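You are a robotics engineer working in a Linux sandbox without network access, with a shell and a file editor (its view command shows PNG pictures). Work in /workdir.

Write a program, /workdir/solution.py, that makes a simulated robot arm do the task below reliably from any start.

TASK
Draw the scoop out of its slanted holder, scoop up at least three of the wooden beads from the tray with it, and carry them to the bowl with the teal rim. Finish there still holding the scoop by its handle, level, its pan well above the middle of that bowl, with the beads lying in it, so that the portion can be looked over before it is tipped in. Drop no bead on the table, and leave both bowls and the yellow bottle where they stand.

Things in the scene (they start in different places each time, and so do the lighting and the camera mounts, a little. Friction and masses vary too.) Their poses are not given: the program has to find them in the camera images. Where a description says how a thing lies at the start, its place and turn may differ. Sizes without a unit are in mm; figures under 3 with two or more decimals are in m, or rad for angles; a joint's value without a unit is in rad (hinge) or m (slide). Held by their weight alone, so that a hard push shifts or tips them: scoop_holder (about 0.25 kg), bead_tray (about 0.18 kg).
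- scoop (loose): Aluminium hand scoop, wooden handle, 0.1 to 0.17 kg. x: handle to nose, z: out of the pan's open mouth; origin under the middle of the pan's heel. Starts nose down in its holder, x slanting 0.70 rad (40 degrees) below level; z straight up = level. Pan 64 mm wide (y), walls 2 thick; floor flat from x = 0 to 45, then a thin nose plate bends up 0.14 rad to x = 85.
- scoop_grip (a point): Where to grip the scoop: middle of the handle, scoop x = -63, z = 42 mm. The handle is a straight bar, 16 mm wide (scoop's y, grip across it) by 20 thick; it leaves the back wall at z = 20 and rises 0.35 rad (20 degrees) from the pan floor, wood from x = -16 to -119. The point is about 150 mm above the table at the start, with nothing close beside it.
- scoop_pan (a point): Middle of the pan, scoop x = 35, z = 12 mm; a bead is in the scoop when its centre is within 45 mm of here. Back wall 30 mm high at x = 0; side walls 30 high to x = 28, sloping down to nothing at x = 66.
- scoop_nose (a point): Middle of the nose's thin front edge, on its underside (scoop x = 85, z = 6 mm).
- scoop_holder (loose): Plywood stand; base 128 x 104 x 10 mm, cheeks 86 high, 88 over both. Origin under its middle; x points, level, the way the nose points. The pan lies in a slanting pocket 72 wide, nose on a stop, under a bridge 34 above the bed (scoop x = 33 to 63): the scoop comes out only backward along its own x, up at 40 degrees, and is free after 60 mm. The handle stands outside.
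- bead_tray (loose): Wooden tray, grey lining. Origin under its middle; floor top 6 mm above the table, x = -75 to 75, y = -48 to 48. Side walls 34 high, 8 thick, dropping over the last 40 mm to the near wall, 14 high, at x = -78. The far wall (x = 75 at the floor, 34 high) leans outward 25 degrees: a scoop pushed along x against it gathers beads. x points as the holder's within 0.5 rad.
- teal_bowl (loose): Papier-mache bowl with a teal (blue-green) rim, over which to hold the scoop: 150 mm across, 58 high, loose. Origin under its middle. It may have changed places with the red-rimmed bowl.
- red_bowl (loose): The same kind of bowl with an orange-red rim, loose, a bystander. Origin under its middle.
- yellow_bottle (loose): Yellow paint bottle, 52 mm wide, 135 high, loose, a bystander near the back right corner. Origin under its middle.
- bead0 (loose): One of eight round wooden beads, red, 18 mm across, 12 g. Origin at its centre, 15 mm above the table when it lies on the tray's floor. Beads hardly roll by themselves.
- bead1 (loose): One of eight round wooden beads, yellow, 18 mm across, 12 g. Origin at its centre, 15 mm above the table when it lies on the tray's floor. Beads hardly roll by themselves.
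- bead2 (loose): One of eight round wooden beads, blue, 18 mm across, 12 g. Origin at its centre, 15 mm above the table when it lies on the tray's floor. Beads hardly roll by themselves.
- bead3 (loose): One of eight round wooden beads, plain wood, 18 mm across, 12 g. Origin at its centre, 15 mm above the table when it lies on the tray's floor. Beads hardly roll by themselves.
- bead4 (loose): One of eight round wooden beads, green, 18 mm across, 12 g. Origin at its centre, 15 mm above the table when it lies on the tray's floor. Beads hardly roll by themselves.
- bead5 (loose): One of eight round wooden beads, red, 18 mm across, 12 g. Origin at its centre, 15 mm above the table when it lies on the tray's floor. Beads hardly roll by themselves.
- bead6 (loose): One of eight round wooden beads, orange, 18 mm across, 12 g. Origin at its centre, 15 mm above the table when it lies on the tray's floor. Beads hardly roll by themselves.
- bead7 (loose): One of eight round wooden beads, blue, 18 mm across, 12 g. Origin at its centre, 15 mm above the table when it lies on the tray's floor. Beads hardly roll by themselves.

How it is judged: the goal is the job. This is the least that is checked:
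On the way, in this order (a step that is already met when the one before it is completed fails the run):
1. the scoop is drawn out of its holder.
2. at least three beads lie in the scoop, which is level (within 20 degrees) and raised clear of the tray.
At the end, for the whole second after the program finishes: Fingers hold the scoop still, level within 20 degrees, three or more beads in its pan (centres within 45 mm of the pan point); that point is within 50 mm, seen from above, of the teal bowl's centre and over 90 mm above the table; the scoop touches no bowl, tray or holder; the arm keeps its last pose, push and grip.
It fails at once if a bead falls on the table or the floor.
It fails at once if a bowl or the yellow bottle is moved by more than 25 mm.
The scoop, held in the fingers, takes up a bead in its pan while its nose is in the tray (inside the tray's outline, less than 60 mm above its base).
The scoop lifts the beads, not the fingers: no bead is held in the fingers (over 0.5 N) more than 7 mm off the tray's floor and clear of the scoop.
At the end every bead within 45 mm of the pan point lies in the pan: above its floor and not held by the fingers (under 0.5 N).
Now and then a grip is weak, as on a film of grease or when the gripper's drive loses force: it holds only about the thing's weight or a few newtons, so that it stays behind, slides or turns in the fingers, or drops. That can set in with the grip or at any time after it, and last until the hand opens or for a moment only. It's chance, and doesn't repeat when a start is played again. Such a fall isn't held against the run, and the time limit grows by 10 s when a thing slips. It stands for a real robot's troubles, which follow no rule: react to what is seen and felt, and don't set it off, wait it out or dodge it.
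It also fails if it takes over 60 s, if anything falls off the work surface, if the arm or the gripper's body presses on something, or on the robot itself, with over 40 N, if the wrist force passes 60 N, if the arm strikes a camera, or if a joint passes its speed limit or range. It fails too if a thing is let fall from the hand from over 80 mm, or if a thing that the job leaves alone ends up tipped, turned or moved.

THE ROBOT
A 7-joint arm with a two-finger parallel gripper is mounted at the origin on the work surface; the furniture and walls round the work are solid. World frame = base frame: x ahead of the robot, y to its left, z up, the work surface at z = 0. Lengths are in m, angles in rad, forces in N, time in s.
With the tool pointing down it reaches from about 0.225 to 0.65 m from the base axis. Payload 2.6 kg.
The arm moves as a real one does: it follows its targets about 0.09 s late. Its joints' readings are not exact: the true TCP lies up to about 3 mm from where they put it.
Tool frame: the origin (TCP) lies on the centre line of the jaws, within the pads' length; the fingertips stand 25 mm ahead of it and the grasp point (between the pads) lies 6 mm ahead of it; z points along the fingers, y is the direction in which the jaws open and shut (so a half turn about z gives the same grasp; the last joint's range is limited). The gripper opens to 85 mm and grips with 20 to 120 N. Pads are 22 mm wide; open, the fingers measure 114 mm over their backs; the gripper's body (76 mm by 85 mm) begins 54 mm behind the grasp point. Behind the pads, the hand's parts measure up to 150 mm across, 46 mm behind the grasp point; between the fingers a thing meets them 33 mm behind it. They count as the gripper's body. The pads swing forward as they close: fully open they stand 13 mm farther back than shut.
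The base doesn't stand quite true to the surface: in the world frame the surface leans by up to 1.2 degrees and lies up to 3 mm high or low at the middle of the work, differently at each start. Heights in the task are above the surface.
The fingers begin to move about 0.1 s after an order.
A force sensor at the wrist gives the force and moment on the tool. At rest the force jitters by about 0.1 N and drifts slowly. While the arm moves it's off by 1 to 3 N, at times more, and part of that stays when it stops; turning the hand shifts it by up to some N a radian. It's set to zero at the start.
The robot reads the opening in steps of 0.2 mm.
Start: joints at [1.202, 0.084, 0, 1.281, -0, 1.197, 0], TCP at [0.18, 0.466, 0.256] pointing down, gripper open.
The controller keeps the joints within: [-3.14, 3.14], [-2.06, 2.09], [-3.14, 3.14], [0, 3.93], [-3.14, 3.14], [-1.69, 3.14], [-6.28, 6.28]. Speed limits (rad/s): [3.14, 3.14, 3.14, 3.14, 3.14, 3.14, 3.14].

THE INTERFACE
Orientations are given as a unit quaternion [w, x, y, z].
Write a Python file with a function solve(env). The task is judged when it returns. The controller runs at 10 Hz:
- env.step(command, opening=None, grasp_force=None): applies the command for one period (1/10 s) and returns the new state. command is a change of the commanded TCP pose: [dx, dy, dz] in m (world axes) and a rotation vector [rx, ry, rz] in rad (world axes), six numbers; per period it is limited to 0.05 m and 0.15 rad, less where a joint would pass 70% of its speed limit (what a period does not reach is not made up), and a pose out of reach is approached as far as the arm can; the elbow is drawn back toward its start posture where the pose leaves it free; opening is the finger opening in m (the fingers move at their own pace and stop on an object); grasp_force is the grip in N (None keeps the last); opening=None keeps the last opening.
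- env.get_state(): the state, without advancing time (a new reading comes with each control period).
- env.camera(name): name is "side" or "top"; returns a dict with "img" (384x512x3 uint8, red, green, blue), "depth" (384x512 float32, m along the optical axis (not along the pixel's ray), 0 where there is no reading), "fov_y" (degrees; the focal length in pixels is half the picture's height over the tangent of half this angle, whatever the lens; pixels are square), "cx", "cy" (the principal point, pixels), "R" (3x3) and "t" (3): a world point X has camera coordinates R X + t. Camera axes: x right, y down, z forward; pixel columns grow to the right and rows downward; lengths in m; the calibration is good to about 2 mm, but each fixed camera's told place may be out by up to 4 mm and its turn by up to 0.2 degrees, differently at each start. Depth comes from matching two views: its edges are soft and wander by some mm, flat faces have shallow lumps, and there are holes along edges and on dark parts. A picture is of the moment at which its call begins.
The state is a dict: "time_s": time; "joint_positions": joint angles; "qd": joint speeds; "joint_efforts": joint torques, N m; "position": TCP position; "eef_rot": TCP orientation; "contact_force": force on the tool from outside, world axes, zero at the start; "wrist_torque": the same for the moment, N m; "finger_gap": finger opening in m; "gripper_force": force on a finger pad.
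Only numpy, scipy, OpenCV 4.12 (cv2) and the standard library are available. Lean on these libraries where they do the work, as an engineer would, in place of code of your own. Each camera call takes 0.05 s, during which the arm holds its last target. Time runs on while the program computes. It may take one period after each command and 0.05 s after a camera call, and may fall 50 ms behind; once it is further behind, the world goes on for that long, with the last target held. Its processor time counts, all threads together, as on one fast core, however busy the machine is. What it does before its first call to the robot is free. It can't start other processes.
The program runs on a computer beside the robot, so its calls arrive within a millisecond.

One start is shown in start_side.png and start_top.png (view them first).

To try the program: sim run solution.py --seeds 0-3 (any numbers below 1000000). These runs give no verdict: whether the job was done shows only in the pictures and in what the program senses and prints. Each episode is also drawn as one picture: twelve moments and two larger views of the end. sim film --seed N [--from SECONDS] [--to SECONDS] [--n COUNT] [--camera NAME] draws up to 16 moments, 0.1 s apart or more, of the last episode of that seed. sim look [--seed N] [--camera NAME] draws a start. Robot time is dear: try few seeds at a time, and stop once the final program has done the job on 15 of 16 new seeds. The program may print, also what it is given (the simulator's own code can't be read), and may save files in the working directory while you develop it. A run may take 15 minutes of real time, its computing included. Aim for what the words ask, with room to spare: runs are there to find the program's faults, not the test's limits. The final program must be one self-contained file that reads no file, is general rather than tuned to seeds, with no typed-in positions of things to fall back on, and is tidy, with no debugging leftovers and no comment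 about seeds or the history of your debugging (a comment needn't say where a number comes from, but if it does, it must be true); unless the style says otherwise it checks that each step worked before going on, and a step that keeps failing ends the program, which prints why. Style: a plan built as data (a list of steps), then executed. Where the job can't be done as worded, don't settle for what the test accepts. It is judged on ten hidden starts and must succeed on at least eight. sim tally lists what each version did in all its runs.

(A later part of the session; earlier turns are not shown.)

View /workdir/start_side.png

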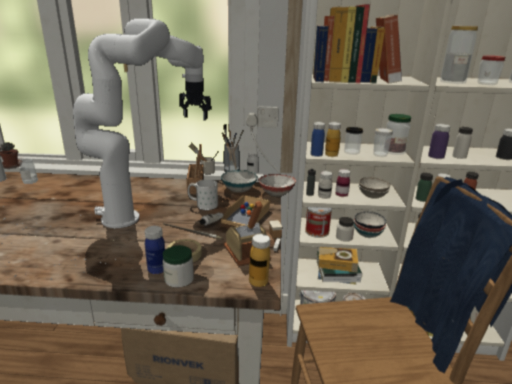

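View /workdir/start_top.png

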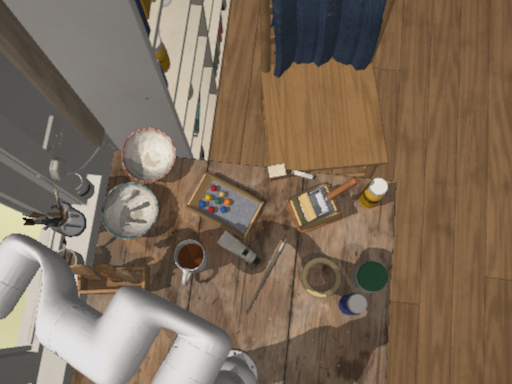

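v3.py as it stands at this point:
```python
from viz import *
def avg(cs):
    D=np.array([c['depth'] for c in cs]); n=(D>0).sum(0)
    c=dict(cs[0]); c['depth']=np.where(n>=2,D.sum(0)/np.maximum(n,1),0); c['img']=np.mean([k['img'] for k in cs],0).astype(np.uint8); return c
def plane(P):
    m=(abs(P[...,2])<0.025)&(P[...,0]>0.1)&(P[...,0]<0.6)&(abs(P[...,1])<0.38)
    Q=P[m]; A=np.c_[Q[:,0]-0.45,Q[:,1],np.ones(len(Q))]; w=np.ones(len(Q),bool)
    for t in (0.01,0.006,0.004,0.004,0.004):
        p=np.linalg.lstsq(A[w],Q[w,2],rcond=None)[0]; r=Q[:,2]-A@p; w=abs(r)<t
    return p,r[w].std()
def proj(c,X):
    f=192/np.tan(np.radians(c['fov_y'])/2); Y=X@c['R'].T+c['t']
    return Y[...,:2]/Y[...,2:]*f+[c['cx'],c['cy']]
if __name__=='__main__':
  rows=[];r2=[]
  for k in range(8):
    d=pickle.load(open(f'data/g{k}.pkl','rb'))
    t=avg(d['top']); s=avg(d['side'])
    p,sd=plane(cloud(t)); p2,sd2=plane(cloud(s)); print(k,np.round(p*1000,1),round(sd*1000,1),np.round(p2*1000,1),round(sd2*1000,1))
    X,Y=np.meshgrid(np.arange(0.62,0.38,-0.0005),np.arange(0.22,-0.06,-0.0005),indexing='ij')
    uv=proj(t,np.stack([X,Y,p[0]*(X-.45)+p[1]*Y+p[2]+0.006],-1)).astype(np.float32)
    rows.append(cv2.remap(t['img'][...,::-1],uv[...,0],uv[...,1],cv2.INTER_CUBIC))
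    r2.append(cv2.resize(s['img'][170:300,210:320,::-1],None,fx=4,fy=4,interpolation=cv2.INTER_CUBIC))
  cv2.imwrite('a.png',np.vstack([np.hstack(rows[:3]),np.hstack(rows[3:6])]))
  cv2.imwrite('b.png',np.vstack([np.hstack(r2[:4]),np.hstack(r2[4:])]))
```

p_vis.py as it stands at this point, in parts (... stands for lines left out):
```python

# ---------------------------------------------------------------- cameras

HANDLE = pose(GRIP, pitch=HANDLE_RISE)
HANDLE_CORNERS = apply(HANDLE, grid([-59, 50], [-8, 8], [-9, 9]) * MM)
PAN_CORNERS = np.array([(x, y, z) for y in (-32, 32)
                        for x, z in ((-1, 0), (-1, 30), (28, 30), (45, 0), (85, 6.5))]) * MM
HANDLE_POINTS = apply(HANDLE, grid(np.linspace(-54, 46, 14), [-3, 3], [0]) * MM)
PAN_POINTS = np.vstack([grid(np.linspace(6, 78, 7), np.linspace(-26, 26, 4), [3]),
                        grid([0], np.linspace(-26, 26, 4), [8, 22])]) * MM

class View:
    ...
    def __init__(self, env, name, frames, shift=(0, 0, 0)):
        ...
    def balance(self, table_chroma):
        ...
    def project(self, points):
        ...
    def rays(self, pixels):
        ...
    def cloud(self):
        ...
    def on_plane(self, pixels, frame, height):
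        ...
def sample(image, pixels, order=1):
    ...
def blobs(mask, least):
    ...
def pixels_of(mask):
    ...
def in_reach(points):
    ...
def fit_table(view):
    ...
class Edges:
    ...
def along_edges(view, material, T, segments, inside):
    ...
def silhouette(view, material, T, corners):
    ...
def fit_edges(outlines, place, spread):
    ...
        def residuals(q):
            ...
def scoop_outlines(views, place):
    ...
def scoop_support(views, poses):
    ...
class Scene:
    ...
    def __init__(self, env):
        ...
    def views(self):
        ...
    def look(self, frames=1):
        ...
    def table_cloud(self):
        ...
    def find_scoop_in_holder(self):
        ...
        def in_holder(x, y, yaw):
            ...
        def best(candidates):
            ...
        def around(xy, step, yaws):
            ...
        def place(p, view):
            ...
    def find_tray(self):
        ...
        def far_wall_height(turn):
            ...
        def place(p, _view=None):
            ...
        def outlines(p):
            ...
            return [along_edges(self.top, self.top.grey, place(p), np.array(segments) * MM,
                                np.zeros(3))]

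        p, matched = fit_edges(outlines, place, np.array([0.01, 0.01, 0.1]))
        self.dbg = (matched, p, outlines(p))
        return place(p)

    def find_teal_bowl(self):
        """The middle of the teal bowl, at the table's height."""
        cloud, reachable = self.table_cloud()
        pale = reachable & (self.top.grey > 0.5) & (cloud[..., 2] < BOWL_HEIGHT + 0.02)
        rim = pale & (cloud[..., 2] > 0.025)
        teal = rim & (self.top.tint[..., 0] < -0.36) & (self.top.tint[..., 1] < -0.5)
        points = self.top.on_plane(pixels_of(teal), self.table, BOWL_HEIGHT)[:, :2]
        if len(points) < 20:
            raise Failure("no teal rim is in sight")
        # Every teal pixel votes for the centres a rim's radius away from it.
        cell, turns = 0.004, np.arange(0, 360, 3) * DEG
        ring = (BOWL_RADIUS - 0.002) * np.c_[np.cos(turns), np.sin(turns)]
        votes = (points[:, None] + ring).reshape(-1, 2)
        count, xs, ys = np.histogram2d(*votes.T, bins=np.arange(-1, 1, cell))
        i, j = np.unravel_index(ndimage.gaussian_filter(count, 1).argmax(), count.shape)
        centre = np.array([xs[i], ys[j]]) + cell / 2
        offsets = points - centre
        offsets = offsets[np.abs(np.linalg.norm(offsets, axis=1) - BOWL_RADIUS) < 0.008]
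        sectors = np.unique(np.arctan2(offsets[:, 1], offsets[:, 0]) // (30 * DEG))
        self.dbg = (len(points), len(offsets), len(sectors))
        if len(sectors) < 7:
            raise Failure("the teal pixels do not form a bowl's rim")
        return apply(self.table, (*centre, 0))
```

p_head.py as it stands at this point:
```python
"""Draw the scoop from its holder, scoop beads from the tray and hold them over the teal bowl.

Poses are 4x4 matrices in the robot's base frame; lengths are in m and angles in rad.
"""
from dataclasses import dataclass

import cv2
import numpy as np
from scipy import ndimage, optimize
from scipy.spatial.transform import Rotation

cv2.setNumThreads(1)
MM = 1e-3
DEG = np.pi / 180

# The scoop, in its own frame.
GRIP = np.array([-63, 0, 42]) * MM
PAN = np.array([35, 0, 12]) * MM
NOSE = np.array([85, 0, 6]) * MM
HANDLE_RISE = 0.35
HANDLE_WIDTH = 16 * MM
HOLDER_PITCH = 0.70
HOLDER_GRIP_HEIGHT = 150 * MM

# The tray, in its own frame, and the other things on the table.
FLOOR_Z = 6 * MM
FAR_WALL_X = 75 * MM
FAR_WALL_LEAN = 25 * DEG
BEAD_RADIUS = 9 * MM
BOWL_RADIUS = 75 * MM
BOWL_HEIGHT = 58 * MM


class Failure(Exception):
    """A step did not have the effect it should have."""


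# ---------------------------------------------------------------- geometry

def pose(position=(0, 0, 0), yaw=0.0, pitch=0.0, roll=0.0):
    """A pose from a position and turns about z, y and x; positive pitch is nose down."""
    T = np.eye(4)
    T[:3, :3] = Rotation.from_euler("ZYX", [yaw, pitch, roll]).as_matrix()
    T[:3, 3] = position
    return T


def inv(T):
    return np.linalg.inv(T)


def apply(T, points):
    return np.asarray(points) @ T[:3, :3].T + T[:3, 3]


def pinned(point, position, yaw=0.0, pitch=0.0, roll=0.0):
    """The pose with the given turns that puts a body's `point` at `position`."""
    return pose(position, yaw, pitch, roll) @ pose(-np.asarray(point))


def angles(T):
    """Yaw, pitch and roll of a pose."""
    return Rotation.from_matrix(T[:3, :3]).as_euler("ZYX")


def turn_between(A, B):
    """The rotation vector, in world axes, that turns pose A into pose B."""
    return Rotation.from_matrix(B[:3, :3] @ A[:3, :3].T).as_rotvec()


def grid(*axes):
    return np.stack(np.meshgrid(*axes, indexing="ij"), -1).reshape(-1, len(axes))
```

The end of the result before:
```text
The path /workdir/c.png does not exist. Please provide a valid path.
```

```bash
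cd /workdir; python3 - <<'E'
s=open('p_vis.py').read()
i=s.index('    def find_teal_bowl')
s=s[:i]+'''    def find_teal_bowl(self):
        """The middle of the teal bowl, at the table's height."""
        cell = 0.002
        axis = np.arange(-0.5, 0.5, cell)
        plane = grid(axis, axis, [BOWL_HEIGHT])
        pixels = self.top.project(apply(self.table, plane))[0].astype(np.float32)
        # The rim is a thin line with less red in it than what lies on either side.
        dips = cv2.morphologyEx(self.top.tint[..., 0], cv2.MORPH_BLACKHAT, np.ones((5, 5)))
        teal = np.clip(dips / 0.15, 0, 1) * (self.top.tint[..., 0] < -0.25)
        flat = cv2.remap(teal, pixels.reshape(len(axis), -1, 2), None, cv2.INTER_LINEAR)
        radius = np.hypot(*np.mgrid[-40:41, -40:41]) * cell
        ring = (np.abs(radius - BOWL_RADIUS + cell) < cell).astype(np.float32)
        score = cv2.filter2D(flat, -1, ring / ring.sum()).ravel()
        self.dbg=(score.max(), score[np.linalg.norm(plane-plane[score.argmax()],axis=1)>0.03].max())
        if score.max() < 0.2:
            raise Failure("no teal rim is in sight")
        return apply(self.table, plane[score.argmax()] * (1, 1, 0))
'''
open('p_vis.py','w').write(s)
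E
OMP_NUM_THREADS=1 python3 t1.py
```

View /workdir/a.png

View /workdir/c.png

```text
0 scoop [ 0.5044 -0.35    0.1496] [89.7839 39.3209 -0.0549] 0.54 0.65 [ 0.0028 -0.0007  0.1016 -0.0023  0.0001]
  tray [0.448  0.0791 0.0054] [82.0402 -0.7846  0.0643] (np.float64(0.9541984732824428), array([-0.0016,  0.0028,  0.0257]))
  bowl [0.5399 0.2836 0.0083] (np.float32(0.450372), np.float32(0.12300413)) [1.5749 0.3338 0.1381 1.6699] (array([0.1879, 0.4089], dtype=float32), array([0.1786, 0.3797], dtype=float32))
1 scoop [ 0.4735 -0.2521  0.148 ] [116.4573  40.3805  -1.8756] 0.47 0.65 [-0.0023 -0.0013  0.0116  0.001   0.0017]
  tray [0.4638 0.0986 0.0002] [75.5811 -0.7436 -1.2536] (np.float64(0.9133858267716536), array([-0.0007,  0.002 ,  0.0036]))
  bowl [ 0.353   0.284  -0.0012] (np.float32(0.3836574), np.float32(0.12147955)) [0.955  0.3458 0.0497 0.7226] (array([0.1929, 0.3995], dtype=float32), array([0.1878, 0.3915], dtype=float32))
2 scoop [ 0.4371 -0.266   0.1499] [107.6778  39.8334   0.8979] 0.58 0.54 [-0.006   0.0044 -0.0157  0.0064 -0.0109]
  tray [0.443  0.052  0.0001] [90.8038 -0.0659  0.7376] (np.float64(0.9922480620155039), array([-0.0022,  0.0021,  0.0046]))
  bowl [0.3849 0.2431 0.001 ] (np.float32(0.41064888), np.float32(0.12652843)) [0.6467 0.3612 0.056  0.1913] (array([0.2074, 0.4664], dtype=float32), array([0.2175, 0.4585], dtype=float32))
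3 scoop [ 0.4679 -0.2585  0.1503] [78.3675 40.2288  0.9365] 0.48 0.5 [-0.0022  0.0013 -0.0041  0.0027 -0.0005]
  tray [0.4459 0.111  0.0008] [91.9261 -0.0532  0.724 ] (np.float64(0.9924242424242424), array([-0.0018,  0.0022,  0.0013]))
  bowl [0.3768 0.3134 0.0017] (np.float32(0.42583615), np.float32(0.118881315)) [0.7736 0.2508 0.0592 0.2869] (array([0.1938, 0.4277], dtype=float32), array([0.1932, 0.414 ], dtype=float32))
4 scoop [ 0.4395 -0.2934  0.1471] [82.374  39.0812 -0.397 ] 0.51 0.59 [ 0.0026  0.0013  0.0283 -0.0034  0.0025]
  tray [0.4396 0.0254 0.0025] [71.5872 -1.0652 -0.1062] (np.float64(0.9296875), array([-0.0001,  0.0027,  0.0092]))
  bowl [0.3742 0.2571 0.006 ] (np.float32(0.39692754), np.float32(0.117180355)) [0.5917 0.3186 0.0615 0.9083] (array([0.1969, 0.43  ], dtype=float32), array([0.1747, 0.372 ], dtype=float32))
5 scoop [ 0.4482 -0.2627  0.151 ] [102.0426  39.7709   0.6949] 0.45 0.54 [-0.0025 -0.0032 -0.007   0.0016  0.0051]
  tray [0.4607 0.0807 0.0022] [119.6549  -0.4832   0.4042] (np.float64(0.9609375), array([-0.0028,  0.0012,  0.0053]))
  bowl [0.3855 0.3044 0.0038] (np.float32(0.36894956), np.float32(0.11300225)) [0.6804 0.1902 0.0741 1.2506] (array([0.1917, 0.3985], dtype=float32), array([0.1906, 0.3812], dtype=float32))
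6 scoop [ 0.4676 -0.2528  0.1467] [92.2717 39.0191  0.0959] 0.44 0.52 [ 0.0018  0.0044  0.0386 -0.004   0.0005]
  tray [0.4444 0.0636 0.0027] [70.8302 -0.9859  0.4659] (np.float64(0.952755905511811), array([-0.0005,  0.0022,  0.0062]))
  bowl [0.5378 0.2917 0.0068] (np.float32(0.5052488), np.float32(0.1391125)) [0.3449 0.2075 0.0554 0.3041] (array([0.2196, 0.4705], dtype=float32), array([0.2191, 0.4555], dtype=float32))
7 scoop [ 0.4106 -0.2523  0.1464] [62.859  38.7505 -0.3061] 0.46 0.5 [ 0.0012  0.0007  0.0008 -0.0046  0.0033]
  tray [0.4558 0.0952 0.0037] [95.2859 -1.0199 -0.9252] (np.float64(0.9770992366412213), array([-0.0026,  0.0022,  0.0107]))
  bowl [0.3816 0.3036 0.0066] (np.float32(0.4272259), np.float32(0.10398358)) [0.4935 0.1942 0.0691 0.8421] (array([0.1947, 0.4195], dtype=float32), array([0.165 , 0.3665], dtype=float32))
[ WARN:0@18.268] global loadsave.cpp:1063 imwrite_ Unsupported depth image for selected encoder is fallbacked to CV_8U.
```

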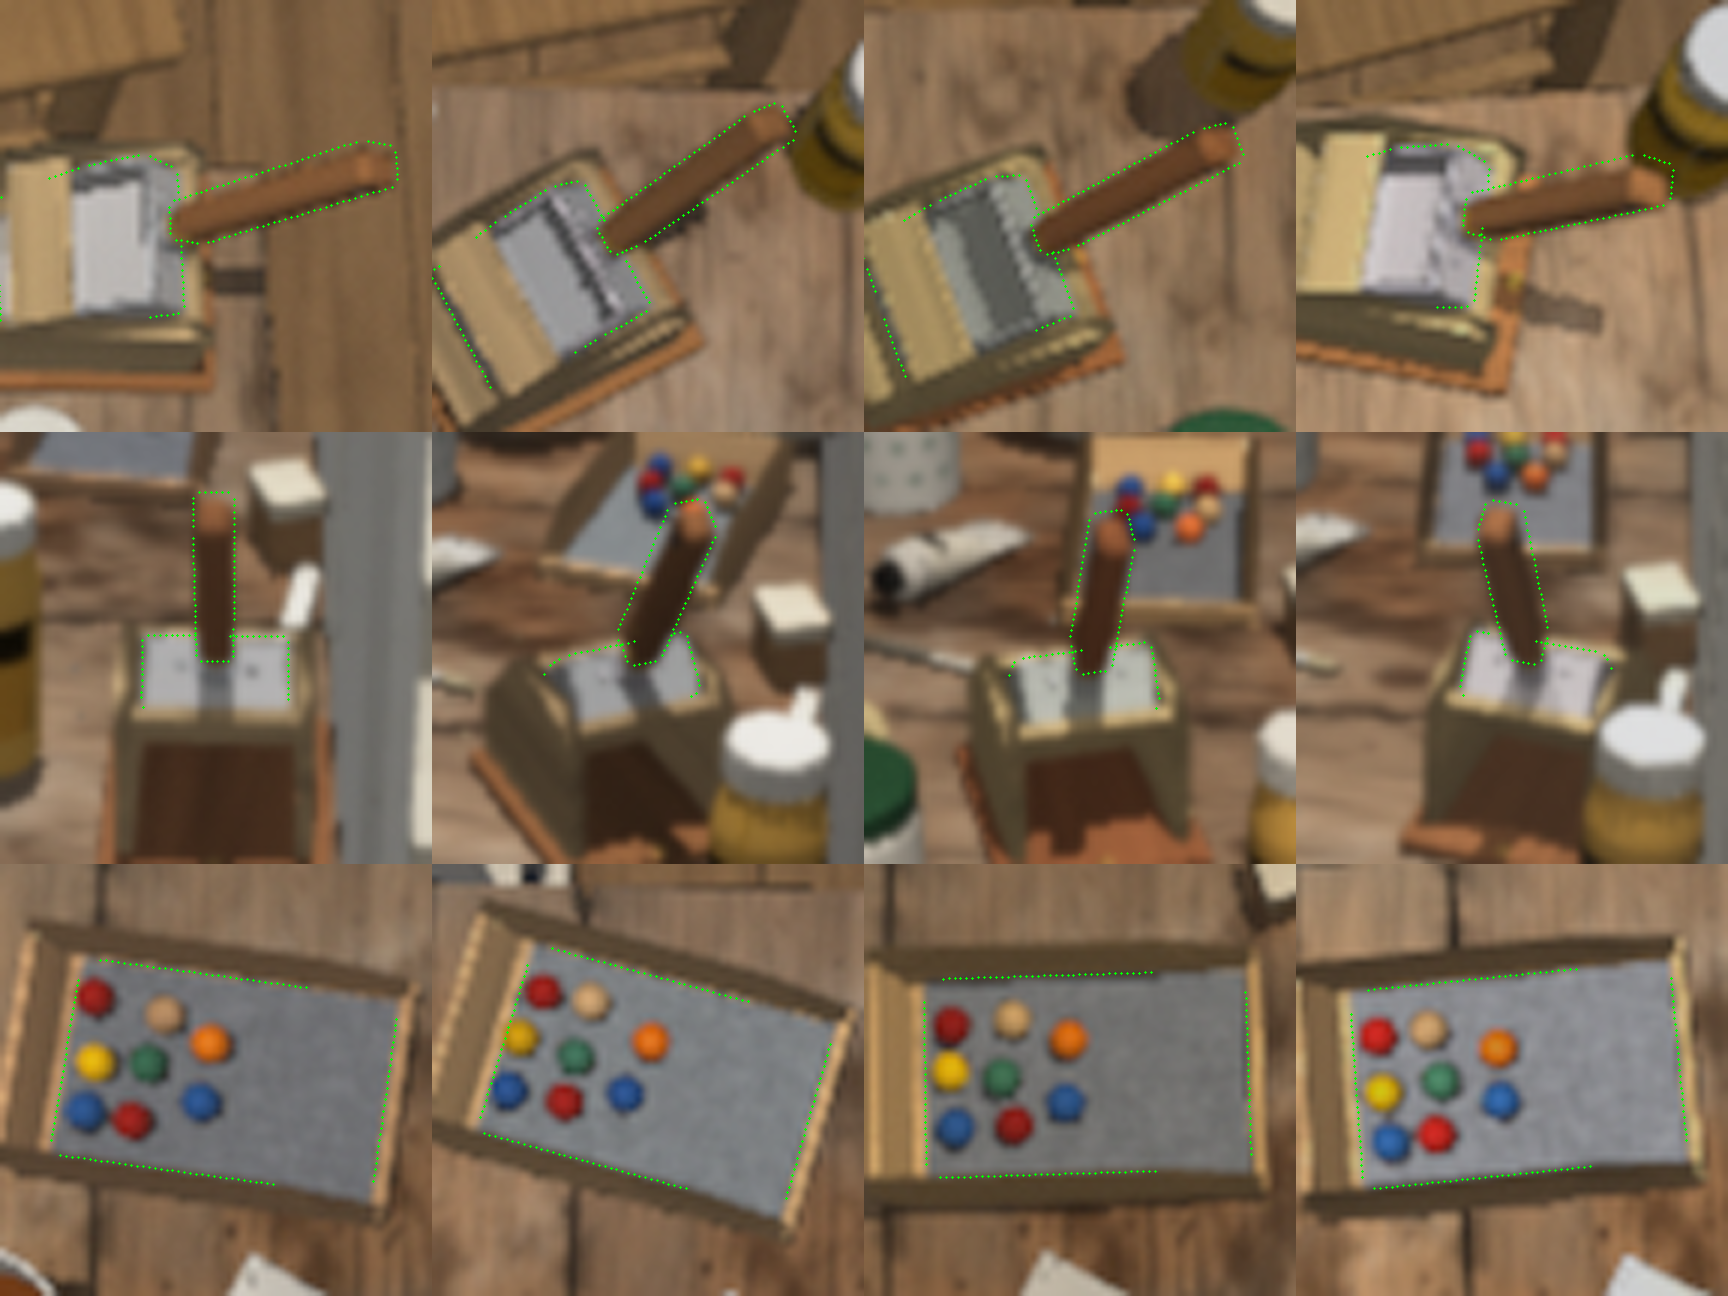

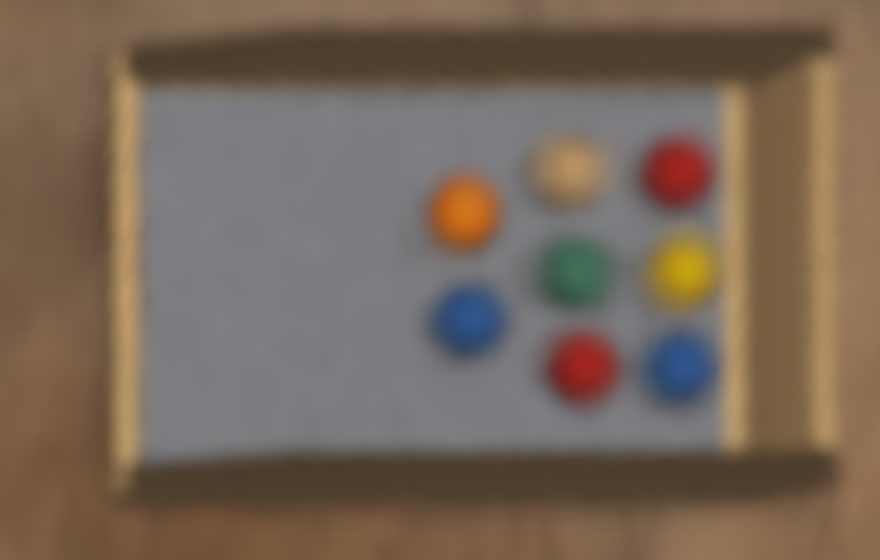

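```bash
cd /workdir; sed -i 's/grid(\[-59, 50\], \[-8, 8\], \[-9, 9\])/grid([-56, 50], [-7.5, 7.5], [-8.5, 8.5])/' p_vis.py
sed -i 's/from scipy import ndimage, optimize/from scipy import interpolate, ndimage, optimize/' p_head.py
cat > p_arm0.py <<'E'

PERIOD=0.1
GRASP = pose(GRIP, pitch=-8*DEG, roll=np.pi) @ pose((0,0,-0.006))
class Arm:
    def __init__(self, env):
        self.env=env; self.state=env.get_state(); self.target=self.pose
    @property
    def pose(self):
        T=pose(self.state['position']); T[:3,:3]=Rotation.from_quat(np.roll(self.state['eef_rot'],-1)).as_matrix(); return T
    def step(self,T=None,**k):
        T=self.target if T is None else T
        self.state=self.env.step(np.r_[T[:3,3]-self.target[:3,3],turn_between(self.target,T)],**k); self.target=T
    def wait(self,n,**k):
        for _ in range(n): self.step(**k)
    def move(self,ways,speed,spin=1.0,**k):
        ways=[self.target]+list(ways)
        d=[max(np.linalg.norm(b[:3,3]-a[:3,3])/speed,np.linalg.norm(turn_between(a,b))/spin,1e-3) for a,b in zip(ways,ways[1:])]
        t=np.r_[0,np.cumsum(d)]
        path=interpolate.PchipInterpolator(t,[np.r_[w[:3,3],turn_between(ways[0],w)] for w in ways])
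        n=max(int(np.ceil(t[-1]*1.5/PERIOD)),3)
        for s in np.arange(1,n+1)/n:
            v=path(t[-1]*s*s*(3-2*s)); T=pose(v[:3]); T[:3,:3]=Rotation.from_rotvec(v[3:]).as_matrix()@ways[0][:3,:3]
            self.step(T,**k)
    def err(self,name):
        self.wait(2); s=self.state
        print(f"{name:10s} t={s['time_s']:.2f} err",np.round((self.pose[:3,3]-self.target[:3,3])/MM,1),np.round(turn_between(self.target,self.pose)/DEG,2),'F',np.round(s['contact_force'],2),'M',np.round(s['wrist_torque'],3),'gap',s['finger_gap'],round(s['gripper_force'],1),np.round(s['joint_positions'],2))
def solve(env):
    sc=Scene(env); S=sc.find_scoop_in_holder(); Y=sc.find_tray(); B=sc.find_teal_bowl()
    a=Arm(env); a.err('start')
    G=S@GRASP
    up=pose((0,0,0.07))@a.target
    pre=G@pose((0,0,-0.08))
    mid=up.copy(); mid[:3,3]=(0.33,0.15,0.33)
    pre2=pose((0,0,0.04))@pre
    a.move([up,mid,pre2,pre],0.4,opening=0.05); a.err('pre')
    a.move([G],0.12); a.err('at')
    a.wait(6,opening=0,grasp_force=100); a.err('closed')
    D=S@pose((-0.068,0,0))
    a.move([D@GRASP],0.08); a.err('drawn')
    def nose(x,z,p,y=0): return Y@pinned(NOSE,np.array([x,y,z])*MM,0,p*DEG)@GRASP
    U=pose((0,0,0.06))@D@GRASP
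    a.move([U],0.15); a.err('up'); sc.look()
    a.move([nose(-25,120,22),nose(-25,30,22)],0.25); a.err('over'); sc.look()
    a.wait(2); f0=a.state['contact_force'][2]; z=30
    a.move([nose(-25,16,22)],0.05); z=16; a.wait(2); f0=a.state['contact_force'][2]
    while z>-6:
        z-=1; a.step(nose(-25,z,22)); f=a.state['contact_force'][2]-f0; print(z,round(f,2),np.round(apply(inv(Y)@a.pose@inv(GRASP),NOSE)/MM,1))
        if f>2: break
    a.err('touch'); z0=z+2.5
    a.move([nose(-25,z0,22)],0.05); a.err('off')
    a.move([nose(0,z0,19),nose(25,z0,13),nose(76,z0,12)],0.06); a.err('swept'); sc.look()
    a.move([nose(79,z0+7,7),nose(83,z0+16,1),nose(87,z0+26,-6),nose(85,z0+40,-14),nose(65,z0+60,-20)],0.05,0.4); a.err('lifted'); sc.look()
    a.move([nose(55,100,-8)],0.1,0.4); a.err('high'); sc.look()
    a.move([pinned(PAN,B+(0,0,0.125),angles(Y)[0],-4*DEG)@GRASP],0.15); a.err('end'); sc.look()
E
cat > p_dev.py <<'E'

import pickle as _p, os as _o
_solve=solve
class _Rec:
    def __init__(s,env): s.e=env; s.log=[]; s.cams=[]
    def step(s,c,**k):
        st=s.e.step(c,**k); s.log.append((np.array(c),k,st)); return st
    def get_state(s): return s.e.get_state()
    def camera(s,n):
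        c=s.e.camera(n); s.cams.append((n,s.e.get_state(),c)); return c
def solve(env):
    r=_Rec(env)
    try: _solve(r)
    finally:
        key=int(abs(r.cams[0][2]['cx'])*1e6)%1000000
        print('log',key)
        _p.dump((r.log,r.cams),open(f'/workdir/data/r{key}.pkl','wb'))
E
cat p_head.py p_vis.py p_arm0.py p_dev.py > dev.py; sim run dev.py --seeds 1; ls pics
```

```text
seed 1: ran (23.77 s, 0.47 s of it while the program computed)
  peaks (forces smoothed over 0.04 s; joint_speed as a share of its limit): {'wrist_N': 3.65, 'joint_speed': 0.49}
  printed:
    start      t=0.83 err [-0. -0.  0.] [-0. -0.  0.] F [-0.03  0.1   0.14] M [ 0.015 -0.001  0.004] gap 0.08541 0.0 [ 1.2   0.08  0.    1.28 -0.    1.2  -0.  ]
    pre        t=4.23 err [-0.9  1.8 -0.3] [-0.    0.05 -0.  ] F [0.79 2.29 0.25] M [ 0.267  0.046 -0.002] gap 0.049932000000000004 0.0 [ 0.15 -0.16 -0.47  0.8  -0.79  0.77 -1.67]
    at         t=5.43 err [-0.9  1.7 -0.2] [ 0.    0.04 -0.01] F [0.82 2.54 0.39] M [ 0.291  0.055 -0.009] gap 0.049932000000000004 0.0 [-0.1   0.06 -0.35  0.82 -0.84  0.52 -1.64]
    closed     t=6.23 err [-0.5  2.   0.3] [-0.   -0.04  0.03] F [0.01 3.53 1.8 ] M [0.387 0.107 0.033] gap 0.014235000000000001 97.5 [-0.18  0.06 -0.27  0.82 -0.85  0.52 -1.64]
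    drawn      t=7.73 err [-1.   1.8 -0.5] [ 0.02  0.06 -0.02] F [ 0.58  2.67 -0.99] M [ 0.365  0.085 -0.002] gap 0.014235000000000001 97.6 [-0.33  0.09 -0.19  0.97 -0.7   0.58 -1.86]
    up         t=8.63 err [-0.8  1.9 -0.1] [ 0.01  0.02 -0.01] F [ 0.35  2.73 -1.01] M [ 0.354  0.088 -0.015] gap 0.014235000000000001 97.6 [-0.36  0.   -0.13  1.04 -0.6   0.72 -1.98]
    over       t=10.83 err [-1.3  1.8 -0.8] [ 0.01  0.13 -0.  ] F [ 0.69  1.3  -1.38] M [ 0.106 -0.011 -0.003] gap 0.014235000000000001 97.6 [-0.17  0.09  0.05  0.87 -0.35  0.79 -1.45]
    15 0.18 [-23.2   1.1  15.4]
    14 0.1 [-23.2   1.1  14.5]
    13 -0.13 [-23.2   1.1  13.5]
    12 0.12 [-23.1   1.1  12.5]
    11 0.13 [-23.1   1.1  11.4]
    10 0.38 [-23.2   1.2  10.4]
    9 3.69 [-23.4   1.    9.7]
    touch      t=12.73 err [-0.8  1.4  0.3] [-0.02  0.   -0.03] F [-0.97  0.13  3.81] M [0.211 0.35  0.104] gap 0.014235000000000001 98.0 [-0.13  0.13  0.01  0.86 -0.37  0.74 -1.43]
    off        t=13.23 err [-1.   1.8 -0.3] [ 0.    0.06 -0.  ] F [ 0.73  1.18 -1.04] M [ 0.114 -0.018 -0.004] gap 0.014235000000000001 97.7 [-0.12  0.13  0.    0.86 -0.36  0.74 -1.44]
    swept      t=15.83 err [-0.6  1.3  0.2] [-0.01 -0.03 -0.06] F [ 0.77 -0.97  0.55] M [-0.146 -0.046 -0.009] gap 0.014016 97.8 [-0.04  0.15  0.04  0.83 -0.12  0.69 -1.49]
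    lifted     t=18.53 err [-1.   1.7 -0.4] [-0.01  0.04 -0.02] F [ 0.58  0.07 -2.6 ] M [-0.547  0.008 -0.01 ] gap 0.014016 103.1 [-0.36  0.31  0.1   0.95  0.58  0.88 -2.28]
    high       t=19.90 err [-0.9  1.9 -0.2] [-0.    0.03  0.02] F [ 0.5   0.26 -2.98] M [-0.394 -0.005 -0.013] gap 0.014016 103.1 [-0.28  0.13  0.07  0.93  0.34  0.9  -2.02]
    end        t=22.30 err [-1.2  1.9 -0.5] [-0.02  0.09  0.04] F [ 0.93  0.42 -2.28] M [-0.312  0.004  0.011] gap 0.014016 103.0 [ 0.08 -0.12  0.2   0.72  0.31  0.81 -1.53]
    log 988509
seed 1 drawn, picture: /workdir/pics/film_9_1.png
1 run
film_9_1.png
```

View /workdir/pics/film_9_1.png

```bash
cd /workdir; cat > show.py <<'E'
import pickle,sys,cv2,numpy as np
from v3 import proj
log,cams=pickle.load(open(f'data/r{sys.argv[1]}.pkl','rb'))
cols={'top':[],'side':[]}; last={}
for n,s,c in cams[6:]:
    if last.get(n,-9)>s['time_s']-0.35: continue
    last[n]=s['time_s']
    u=proj(c,s['position']+[0,0.05,-0.02]).astype(int); x0,y0=np.clip(u-45,0,[420,290])
    im=cv2.resize(c['img'][y0:y0+90,x0:x0+90,::-1],None,fx=3.5,fy=3.5,interpolation=cv2.INTER_CUBIC)
    cv2.putText(im,f"{s['time_s']:.1f}",(3,15),0,0.6,(0,255,0),2); cols[n].append(im)
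rows=[]
for i in range(0,len(cols['top']),6):
    for n in cols:
        r=cols[n][i:i+6]; r+= [np.zeros_like(cols['top'][0])]*(6-len(r)); rows.append(np.hstack(r))
cv2.imwrite('a.png',np.vstack(rows))
E
python3 show.py 988509
```

View /workdir/a.png

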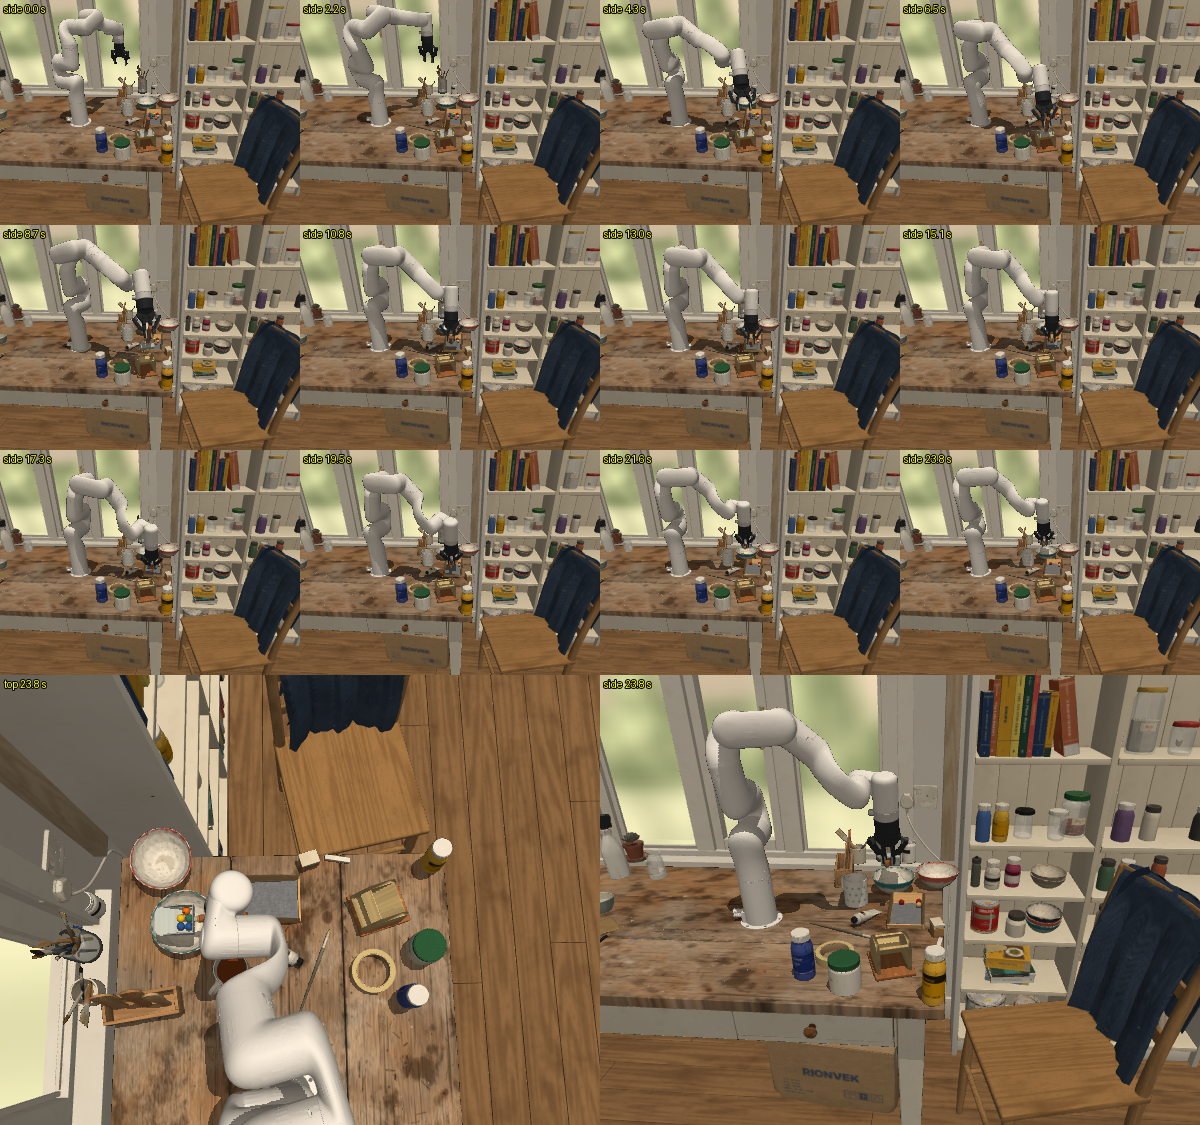

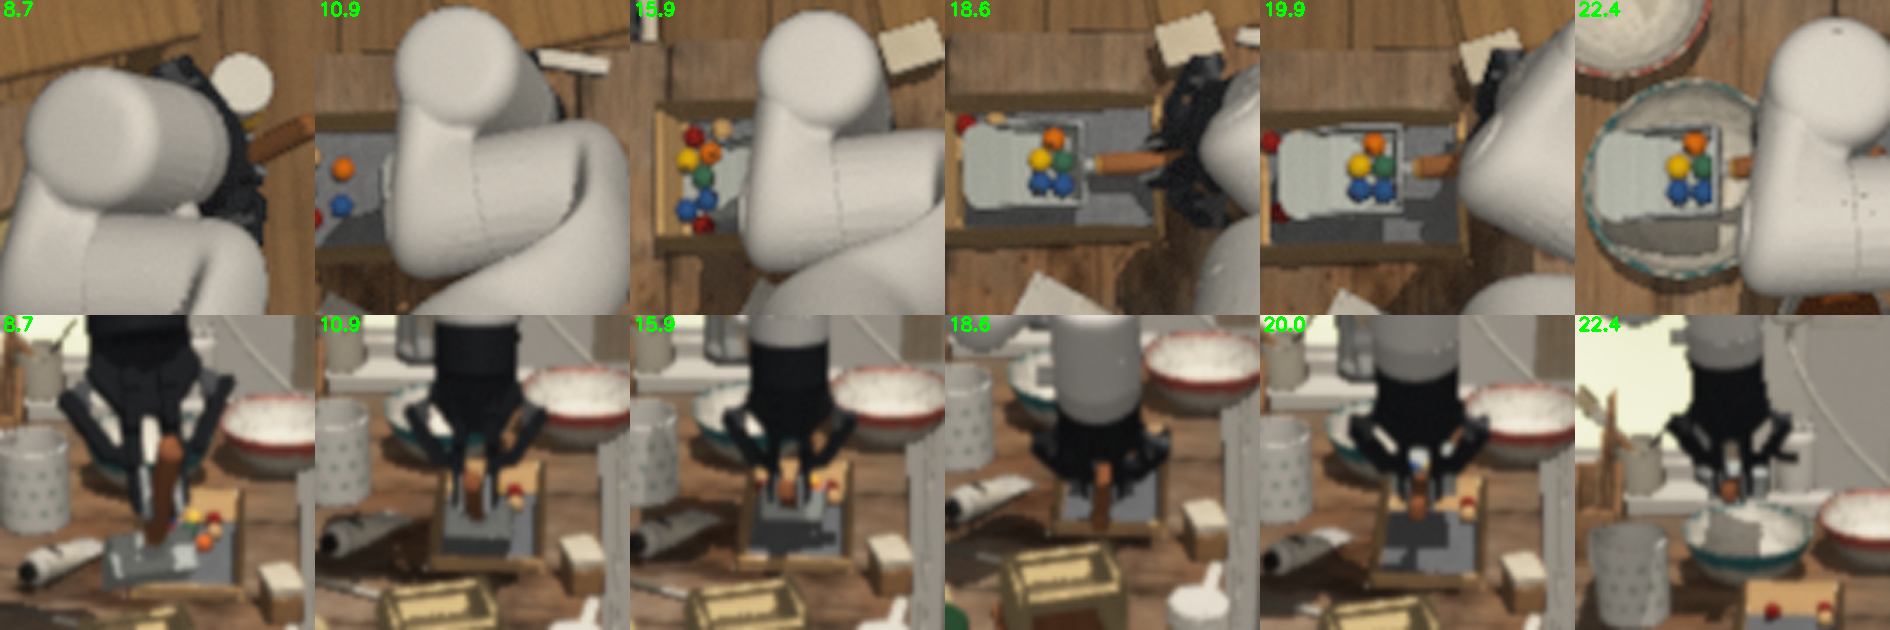

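```bash
cd /workdir; python3 - <<'E'
s=open('p_arm0.py').read()
s=s.replace("a.err('pre')","a.err('pre'); a.target=a.pose")
s=s.replace("a.move([nose(-25,120,22),nose(-25,30,22)],0.25); a.err('over'); sc.look()","a.move([nose(0,130,10),nose(0,70,-8)],0.25); a.err('look'); sc.look()\n    a.move([nose(-25,30,22)],0.25); a.err('over')")
s=s.replace("; print(z,round(f,2),np.round(apply(inv(Y)@a.pose@inv(GRASP),NOSE)/MM,1))","").replace("a.err('touch');","a.err(f'touch {z}');")
s=s.replace(",np.round(s['joint_positions'],2))",")")
open('p_arm0.py','w').write(s)
E
cat p_head.py p_vis.py p_arm0.py p_dev.py > dev.py; sim run dev.py --seeds 2-7
```

```text
seed 2: ran (25.8 s, 0.4 s of it while the program computed)
  peaks (forces smoothed over 0.04 s; joint_speed as a share of its limit): {'wrist_N': 4.22, 'joint_speed': 0.48}
  printed:
    start      t=0.84 err [0. 0. 0.] [ 0. -0. -0.] F [0.09 0.15 0.09] M [ 0.002  0.01  -0.013] gap 0.08541 0.0
    pre        t=4.44 err [-0.1  0.  -0.3] [ 0.    0.04 -0.  ] F [ 0.5   0.37 -0.02] M [ 0.234 -0.034 -0.005] gap 0.049932000000000004 0.0
    at         t=5.64 err [-0.1 -0.1  0. ] [ 0.   -0.   -0.02] F [0.1  0.56 0.17] M [ 0.246 -0.037  0.019] gap 0.049932000000000004 0.0
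    closed     t=6.44 err [ 0.1 -0.   0.5] [-0.01 -0.05 -0.01] F [-0.84  1.12  2.03] M [ 0.327  0.179 -0.099] gap 0.014454000000000002 97.4
    drawn      t=7.94 err [-0.1 -0.  -0.1] [ 0.02  0.01 -0.02] F [ 0.18  0.21 -1.75] M [ 0.305 -0.025  0.014] gap 0.014454000000000002 97.6
    up         t=8.84 err [0.1 0.1 0.2] [ 0.01 -0.03 -0.  ] F [ 0.04  0.07 -1.28] M [ 0.301 -0.03   0.007] gap 0.014454000000000002 97.6
    look       t=11.34 err [-0.3  0.  -0.3] [ 0.03  0.06 -0.07] F [-0.19 -0.15 -1.54] M [-0.306  0.098  0.019] gap 0.014454000000000002 97.6
    over       t=12.44 err [0.1 0.3 0.1] [-0.02  0.    0.08] F [ 0.42 -0.18 -1.56] M [ 0.08  -0.024  0.   ] gap 0.014454000000000002 97.6
    touch 7    t=14.44 err [ 0.1 -0.3  0.6] [-0.02 -0.05 -0.02] F [-1.44 -0.72  3.16] M [0.235 0.231 0.123] gap 0.014454000000000002 98.1
    off        t=14.94 err [-0.1  0.   0. ] [-0.    0.01 -0.01] F [ 0.08 -0.02 -1.64] M [ 0.06  -0.028  0.001] gap 0.014454000000000002 97.7
    swept      t=17.54 err [-0.3 -0.4 -0. ] [-0.01  0.04 -0.06] F [-0.47 -1.62 -1.15] M [-0.321  0.093  0.001] gap 0.014454000000000002 97.6
    lifted     t=20.30 err [-0.4  0.  -0.4] [-0.    0.06 -0.04] F [-0.13 -0.04 -3.79] M [-0.795  0.271 -0.019] gap 0.014454000000000002 97.5
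    high       t=21.60 err [-0.4  0.1 -0.3] [ 0.    0.06 -0.  ] F [-0.16 -0.27 -3.61] M [-0.674  0.178 -0.016] gap 0.014454000000000002 97.5
    end        t=24.40 err [-0.4 -0.  -0.2] [-0.04  0.06  0.  ] F [ 0.1  -0.44 -1.98] M [-0.294  0.082 -0.016] gap 0.014235000000000001 111.8
    log 988509
seed 3: ran (25.83 s, 0.53 s of it while the program computed)
  peaks (forces smoothed over 0.04 s; joint_speed as a share of its limit): {'wrist_N': 4.05, 'joint_speed': 0.52}
  printed:
    start      t=0.92 err [-0.  0.  0.] [ 0. -0.  0.] F [-0.2   0.13 -0.03] M [-0.003 -0.013 -0.003] gap 0.08541 0.0
    pre        t=4.42 err [-0.3  0.4 -0.3] [-0.    0.05 -0.  ] F [-0.78 -0.03 -0.54] M [0.231 0.142 0.014] gap 0.049932000000000004 0.0
    at         t=5.72 err [ 0.  -0.1  0.1] [ 0.   -0.01 -0.01] F [-0.51  0.13 -0.3 ] M [ 0.213  0.141 -0.006] gap 0.049932000000000004 0.0
    closed     t=6.52 err [0.3 0.2 0.5] [-0.   -0.06  0.03] F [-1.4   0.68  0.77] M [0.321 0.262 0.034] gap 0.014673 97.3
    drawn      t=8.02 err [-0.1  0.  -0.1] [ 0.02  0.   -0.01] F [-0.68 -0.01 -1.79] M [0.265 0.142 0.021] gap 0.014673 97.4
    up         t=8.92 err [0.1 0.1 0.3] [ 0.01 -0.04 -0.  ] F [-0.61 -0.06 -1.99] M [0.274 0.168 0.016] gap 0.014673 97.4
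    look       t=11.52 err [-0.3 -0.  -0.3] [ 0.    0.07 -0.07] F [-0.13  0.1  -1.58] M [-0.282  0.084  0.001] gap 0.014673 97.5
    over       t=12.62 err [0.1 0.4 0.1] [-0.05 -0.    0.08] F [ 0.07  0.08 -1.85] M [0.074 0.003 0.004] gap 0.014673 97.5
    touch 6    t=14.72 err [ 0.1 -0.3  0.6] [-0.04 -0.04 -0.03] F [-2.37 -1.05  2.92] M [0.187 0.308 0.13 ] gap 0.014673 97.9
    off        t=15.22 err [-0.1  0.   0.1] [-0.03  0.   -0.01] F [-0.39 -0.25 -1.69] M [ 0.069 -0.016  0.002] gap 0.014673 97.6
    swept      t=17.82 err [-0.5 -0.1 -0.3] [-0.05  0.09 -0.01] F [-0.59 -0.34 -1.85] M [-0.173  0.119  0.048] gap 0.014673 97.5
    lifted     t=20.57 err [-0.1 -0.1 -0.1] [-0.03  0.03 -0.05] F [-0.22 -0.11 -1.93] M [-0.492  0.129  0.002] gap 0.014673 99.9
    high       t=21.88 err [-0.1  0.1  0.1] [-0.03  0.01 -0.  ] F [ 0.28  0.1  -1.76] M [-0.35  0.09  0.01] gap 0.014673 99.9
    end        t=24.38 err [-0.3 -0.  -0.2] [-0.06  0.06  0.  ] F [-0.07  0.07 -1.98] M [-0.296  0.066 -0.018] gap 0.014673 99.9
    log 988509
seed 4: ran (25.67 s, 0.38 s of it while the program computed)
  peaks (forces smoothed over 0.04 s; joint_speed as a share of its limit): {'wrist_N': 3.36, 'joint_speed': 0.43}
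  printed:
    start      t=0.82 err [ 0. -0.  0.] [ 0. -0. -0.] F [ 0.07 -0.21  0.18] M [ 0.001  0.003 -0.011] gap 0.08541 0.0
    pre        t=4.33 err [-0.2  0.1 -0.3] [-0.    0.05 -0.01] F [0.7  0.35 0.63] M [ 0.23  -0.092  0.011] gap 0.049932000000000004 0.0
    at         t=5.53 err [-0.1 -0.1  0.1] [ 0.   -0.01 -0.02] F [0.58 0.77 0.49] M [ 0.244 -0.072  0.012] gap 0.049932000000000004 0.0
    closed     t=6.33 err [0.5 0.1 0.5] [ 0.   -0.1   0.03] F [0.94 0.9  0.76] M [ 0.236 -0.2    0.035] gap 0.014673 96.3
    drawn      t=7.83 err [-0.1 -0.   0. ] [ 0.01 -0.01 -0.01] F [ 0.83  0.45 -0.99] M [ 0.297 -0.089  0.009] gap 0.014673 96.6
    up         t=8.72 err [0.2 0.  0.3] [ 0.   -0.05 -0.  ] F [ 0.51  0.52 -0.61] M [ 0.273 -0.077  0.019] gap 0.014673 96.6
    look       t=11.43 err [-0.2 -0.2 -0.3] [ 0.03  0.05 -0.07] F [ 0.5  -0.5  -1.54] M [-0.279 -0.028  0.01 ] gap 0.014673 96.6
    over       t=12.53 err [0.  0.4 0.1] [-0.01 -0.01  0.09] F [ 0.79 -0.23 -0.92] M [ 0.08  -0.026  0.01 ] gap 0.014673 96.6
    touch 6    t=14.62 err [ 0.2 -0.4  0.6] [ 0.   -0.05 -0.03] F [-0.65 -1.31  3.34] M [0.136 0.25  0.12 ] gap 0.014673 96.6
    off        t=15.12 err [-0.1 -0.   0.1] [ 0.01 -0.01 -0.01] F [ 0.68 -0.2  -0.94] M [ 0.079 -0.029  0.018] gap 0.014673 96.7
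    swept      t=17.73 err [ 0.  -0.3  0.1] [ 0.   -0.01 -0.05] F [ 1.16 -1.   -1.3 ] M [-0.197 -0.153 -0.018] gap 0.014673 96.8
    lifted     t=20.43 err [-0.1 -0.2 -0.1] [ 0.    0.01 -0.06] F [ 0.92 -0.81 -2.6 ] M [-0.514 -0.025  0.015] gap 0.014673 101.6
    high       t=21.77 err [-0.   0.1  0.1] [ 0.01 -0.01 -0.01] F [ 0.49 -0.26 -1.92] M [-0.354 -0.044 -0.005] gap 0.014673 101.5
    end        t=24.27 err [-0.3  0.  -0.2] [-0.02  0.04  0.  ] F [ 0.52 -0.76 -1.92] M [-0.319 -0.028  0.007] gap 0.014673 101.5
    log 988509
seed 5: ran (25.25 s, 0.75 s of it while the program computed)
  peaks (forces smoothed over 0.04 s; joint_speed as a share of its limit): {'wrist_N': 3.9, 'joint_speed': 0.49}
  printed:
    start      t=1.14 err [ 0. -0.  0.] [ 0.  0. -0.] F [-0.37  0.15  0.09] M [ 0.018  0.001 -0.005] gap 0.08541 0.0
    pre        t=4.54 err [-0.9  1.7 -0.3] [-0.    0.05 -0.  ] F [-0.27  1.02 -0.76] M [ 0.295  0.004 -0.034] gap 0.049932000000000004 0.0
    at         t=5.84 err [-0.  -0.1  0.1] [ 0.   -0.01 -0.02] F [-0.21  0.73 -0.77] M [ 0.305 -0.022 -0.04 ] gap 0.049932000000000004 0.0
    closed     t=6.64 err [0.4 0.  0.6] [-0.   -0.1   0.01] F [ 0.24  0.74 -0.56] M [ 0.284 -0.137 -0.051] gap 0.015549 29.1
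    drawn      t=8.14 err [-0.  0.  0.] [ 0.01 -0.02 -0.01] F [-0.2   1.03 -2.13] M [ 0.403 -0.022 -0.073] gap 0.015549 29.0
    up         t=9.04 err [0.1 0.1 0.3] [ 0.   -0.05  0.  ] F [-0.47  0.94 -2.27] M [ 0.4   -0.014 -0.046] gap 0.014454000000000002 97.4
    look       t=11.59 err [-0.3  0.  -0.3] [ 0.02  0.05 -0.07] F [ 0.02 -0.75 -0.71] M [-0.311  0.1    0.031] gap 0.014454000000000002 97.4
    over       t=12.69 err [0.2 0.3 0.2] [-0.03 -0.02  0.08] F [ 0.16  0.29 -1.43] M [ 0.096 -0.053  0.011] gap 0.014454000000000002 97.5
    touch 14   t=13.99 err [ 0.2 -0.3  0.6] [-0.02 -0.05 -0.03] F [-1.33 -0.66  2.97] M [0.176 0.223 0.087] gap 0.014454000000000002 97.9
    off        t=14.49 err [-0.   0.   0.1] [-0.01 -0.01 -0.01] F [ 0.39  0.36 -1.5 ] M [ 0.129 -0.072 -0.006] gap 0.014454000000000002 97.6
    swept      t=17.09 err [ 0.1 -0.2  0.3] [-0.02 -0.03 -0.05] F [-0.07 -0.97  0.13] M [-0.13  -0.03  -0.024] gap 0.014454000000000002 97.5
    lifted     t=19.85 err [-0.1 -0.1 -0. ] [-0.01  0.02 -0.05] F [-0.06 -1.53 -1.48] M [-0.568  0.171  0.051] gap 0.014454000000000002 105.5
    high       t=21.05 err [-0.   0.1  0.2] [-0.02 -0.01 -0.  ] F [-0.3  -1.1  -1.14] M [-0.405  0.111  0.032] gap 0.014454000000000002 105.5
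    end        t=23.85 err [-0.3  0.  -0.4] [-0.04  0.06 -0.  ] F [-0.13 -1.16 -1.94] M [-0.339  0.09   0.035] gap 0.014454000000000002 105.4
    log 988509
seed 6: ran (24.98 s, 0.38 s of it while the program computed)
  peaks (forces smoothed over 0.04 s; joint_speed as a share of its limit): {'wrist_N': 7.2, 'joint_speed': 0.47}
  printed:
    start      t=0.74 err [-0. -0.  0.] [-0.  0.  0.] F [0.07 0.07 0.03] M [-0.007 -0.006 -0.005] gap 0.08541 0.0
    pre        t=4.14 err [-0.9  1.8 -0.3] [-0.    0.05 -0.  ] F [-1.09 -0.4  -0.95] M [ 0.257  0.095 -0.064] gap 0.049932000000000004 0.0
    at         t=5.44 err [ 0.  -0.1  0.1] [ 0.   -0.02 -0.01] F [-1.23 -0.18 -0.64] M [ 0.256  0.087 -0.055] gap 0.049932000000000004 0.0
    closed     t=6.24 err [0.2 0.  0.5] [-0.   -0.05  0.01] F [-2.27  0.26  0.62] M [ 0.325  0.262 -0.073] gap 0.014673 97.3
    drawn      t=7.74 err [-0. -0. -0.] [ 0.02 -0.01 -0.02] F [-0.94 -0.5  -1.88] M [ 0.306  0.102 -0.048] gap 0.014673 97.6
    up         t=8.64 err [0.1 0.1 0.3] [ 0.01 -0.05 -0.  ] F [-1.32 -0.52 -1.73] M [ 0.31   0.105 -0.042] gap 0.014673 97.6
    look       t=11.34 err [-0.2 -0.2 -0.4] [ 0.02  0.04 -0.07] F [-1.8   0.17  0.08] M [-0.204 -0.09   0.009] gap 0.014673 97.6
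    over       t=12.44 err [-0.1  0.5  0.1] [-0.01  0.    0.07] F [-1.74 -0.56 -0.98] M [ 0.063  0.086 -0.039] gap 0.014673 97.6
    touch 14   t=13.74 err [ 0.6 -0.6  1.6] [-0.01 -0.15 -0.03] F [-3.53 -2.03  6.42] M [0.288 0.898 0.128] gap 0.014673 98.5
    off        t=14.24 err [0.1 0.  0.4] [ 0.01 -0.04 -0.  ] F [-2.16 -0.49  0.49] M [0.21  0.294 0.004] gap 0.014673 97.8
    swept      t=16.84 err [ 0.9 -0.8  1.3] [ 0.01 -0.18 -0.09] F [-0.83 -2.79  3.24] M [-0.115  0.168  0.073] gap 0.014673 98.0
    lifted     t=19.61 err [ 0.1 -0.2 -0.1] [-0.   -0.   -0.06] F [-1.76 -0.14 -0.17] M [-0.369 -0.193  0.016] gap 0.014673 103.6
    high       t=20.81 err [0.1 0.1 0.2] [ 0.   -0.03 -0.01] F [-2.06  0.17 -0.75] M [-0.269 -0.095  0.027] gap 0.014673 103.6
    end        t=23.51 err [-0.2  0.1 -0.1] [-0.01  0.02  0.  ] F [-2.14 -0.22 -0.77] M [-0.225 -0.074  0.005] gap 0.014673 103.6
    log 988509
seed 7: ran (25.26 s, 0.26 s of it while the program computed)
  peaks (forces smoothed over 0.04 s; joint_speed as a share of its limit): {'wrist_N': 3.46, 'joint_speed': 0.43}
  printed:
    start      t=0.68 err [-0. -0.  0.] [ 0. -0.  0.] F [-0.17  0.09  0.03] M [0.004 0.018 0.005] gap 0.08541 0.0
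    pre        t=4.08 err [-0.5  0.7 -0.3] [-0.    0.05 -0.  ] F [ 0.07  0.43 -0.72] M [ 0.231 -0.101 -0.007] gap 0.049932000000000004 0.0
    at         t=5.28 err [-0.1 -0.1  0.1] [ 0.   -0.01 -0.02] F [-0.18  0.31 -0.49] M [ 0.212 -0.1    0.005] gap 0.049932000000000004 0.0
    closed     t=6.08 err [0.1 0.  0.5] [-0.   -0.05 -0.  ] F [-0.59  0.92  1.17] M [ 0.341  0.141 -0.103] gap 0.014673 97.4
    drawn      t=7.58 err [-0.1 -0.   0. ] [ 0.01 -0.02 -0.02] F [ 0.1   0.52 -1.72] M [ 0.273 -0.131 -0.006] gap 0.014673 97.6
    up         t=8.38 err [0.2 0.  0.4] [-0.01 -0.07  0.01] F [ 0.36  0.13 -2.04] M [ 0.256 -0.137 -0.002] gap 0.014673 97.6
    look       t=10.98 err [-0.2 -0.2 -0.4] [ 0.04  0.06 -0.06] F [-0.19  0.45 -0.86] M [-0.279 -0.002  0.   ] gap 0.014673 97.6
    over       t=12.08 err [0.  0.5 0.1] [ 0.   -0.    0.09] F [-0.27  0.59 -1.77] M [0.102 0.013 0.   ] gap 0.014673 97.5
    touch 7    t=14.08 err [ 0.1 -0.3  0.5] [ 0.01 -0.04 -0.02] F [-1.58 -0.33  1.71] M [0.172 0.3   0.089] gap 0.014673 97.9
    off        t=14.58 err [-0.1  0.   0. ] [ 0.02  0.   -0.01] F [-0.46  0.43 -1.51] M [ 0.082  0.038 -0.001] gap 0.014673 97.6
    swept      t=17.18 err [-0.2 -0.5 -0.2] [ 0.    0.04 -0.05] F [-0.27 -0.87 -1.79] M [-0.362 -0.04   0.016] gap 0.014673 97.6
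    lifted     t=19.96 err [-0.3 -0.  -0.4] [ 0.01  0.05 -0.03] F [-0.96  0.13 -2.96] M [-0.761 -0.05   0.049] gap 0.014673 97.5
    high       t=21.26 err [0.  0.1 0.2] [ 0.01 -0.02 -0.01] F [-0.42 -0.35 -1.13] M [-0.322  0.005  0.035] gap 0.014454000000000002 110.4
    end        t=23.86 err [-0.2  0.  -0.1] [0.   0.03 0.  ] F [ 0.02  0.26 -1.7 ] M [-0.238 -0.032 -0.   ] gap 0.014454000000000002 110.4
    log 988509
seed 2 drawn, picture: /workdir/pics/film_15_2.png
seed 3 drawn, picture: /workdir/pics/film_15_3.png
seed 4 drawn, picture: /workdir/pics/film_15_4.png
seed 5 drawn, picture: /workdir/pics/film_15_5.png
seed 6 drawn, picture: /workdir/pics/film_15_6.png
seed 7 drawn, picture: /workdir/pics/film_15_7.png
6 run
```

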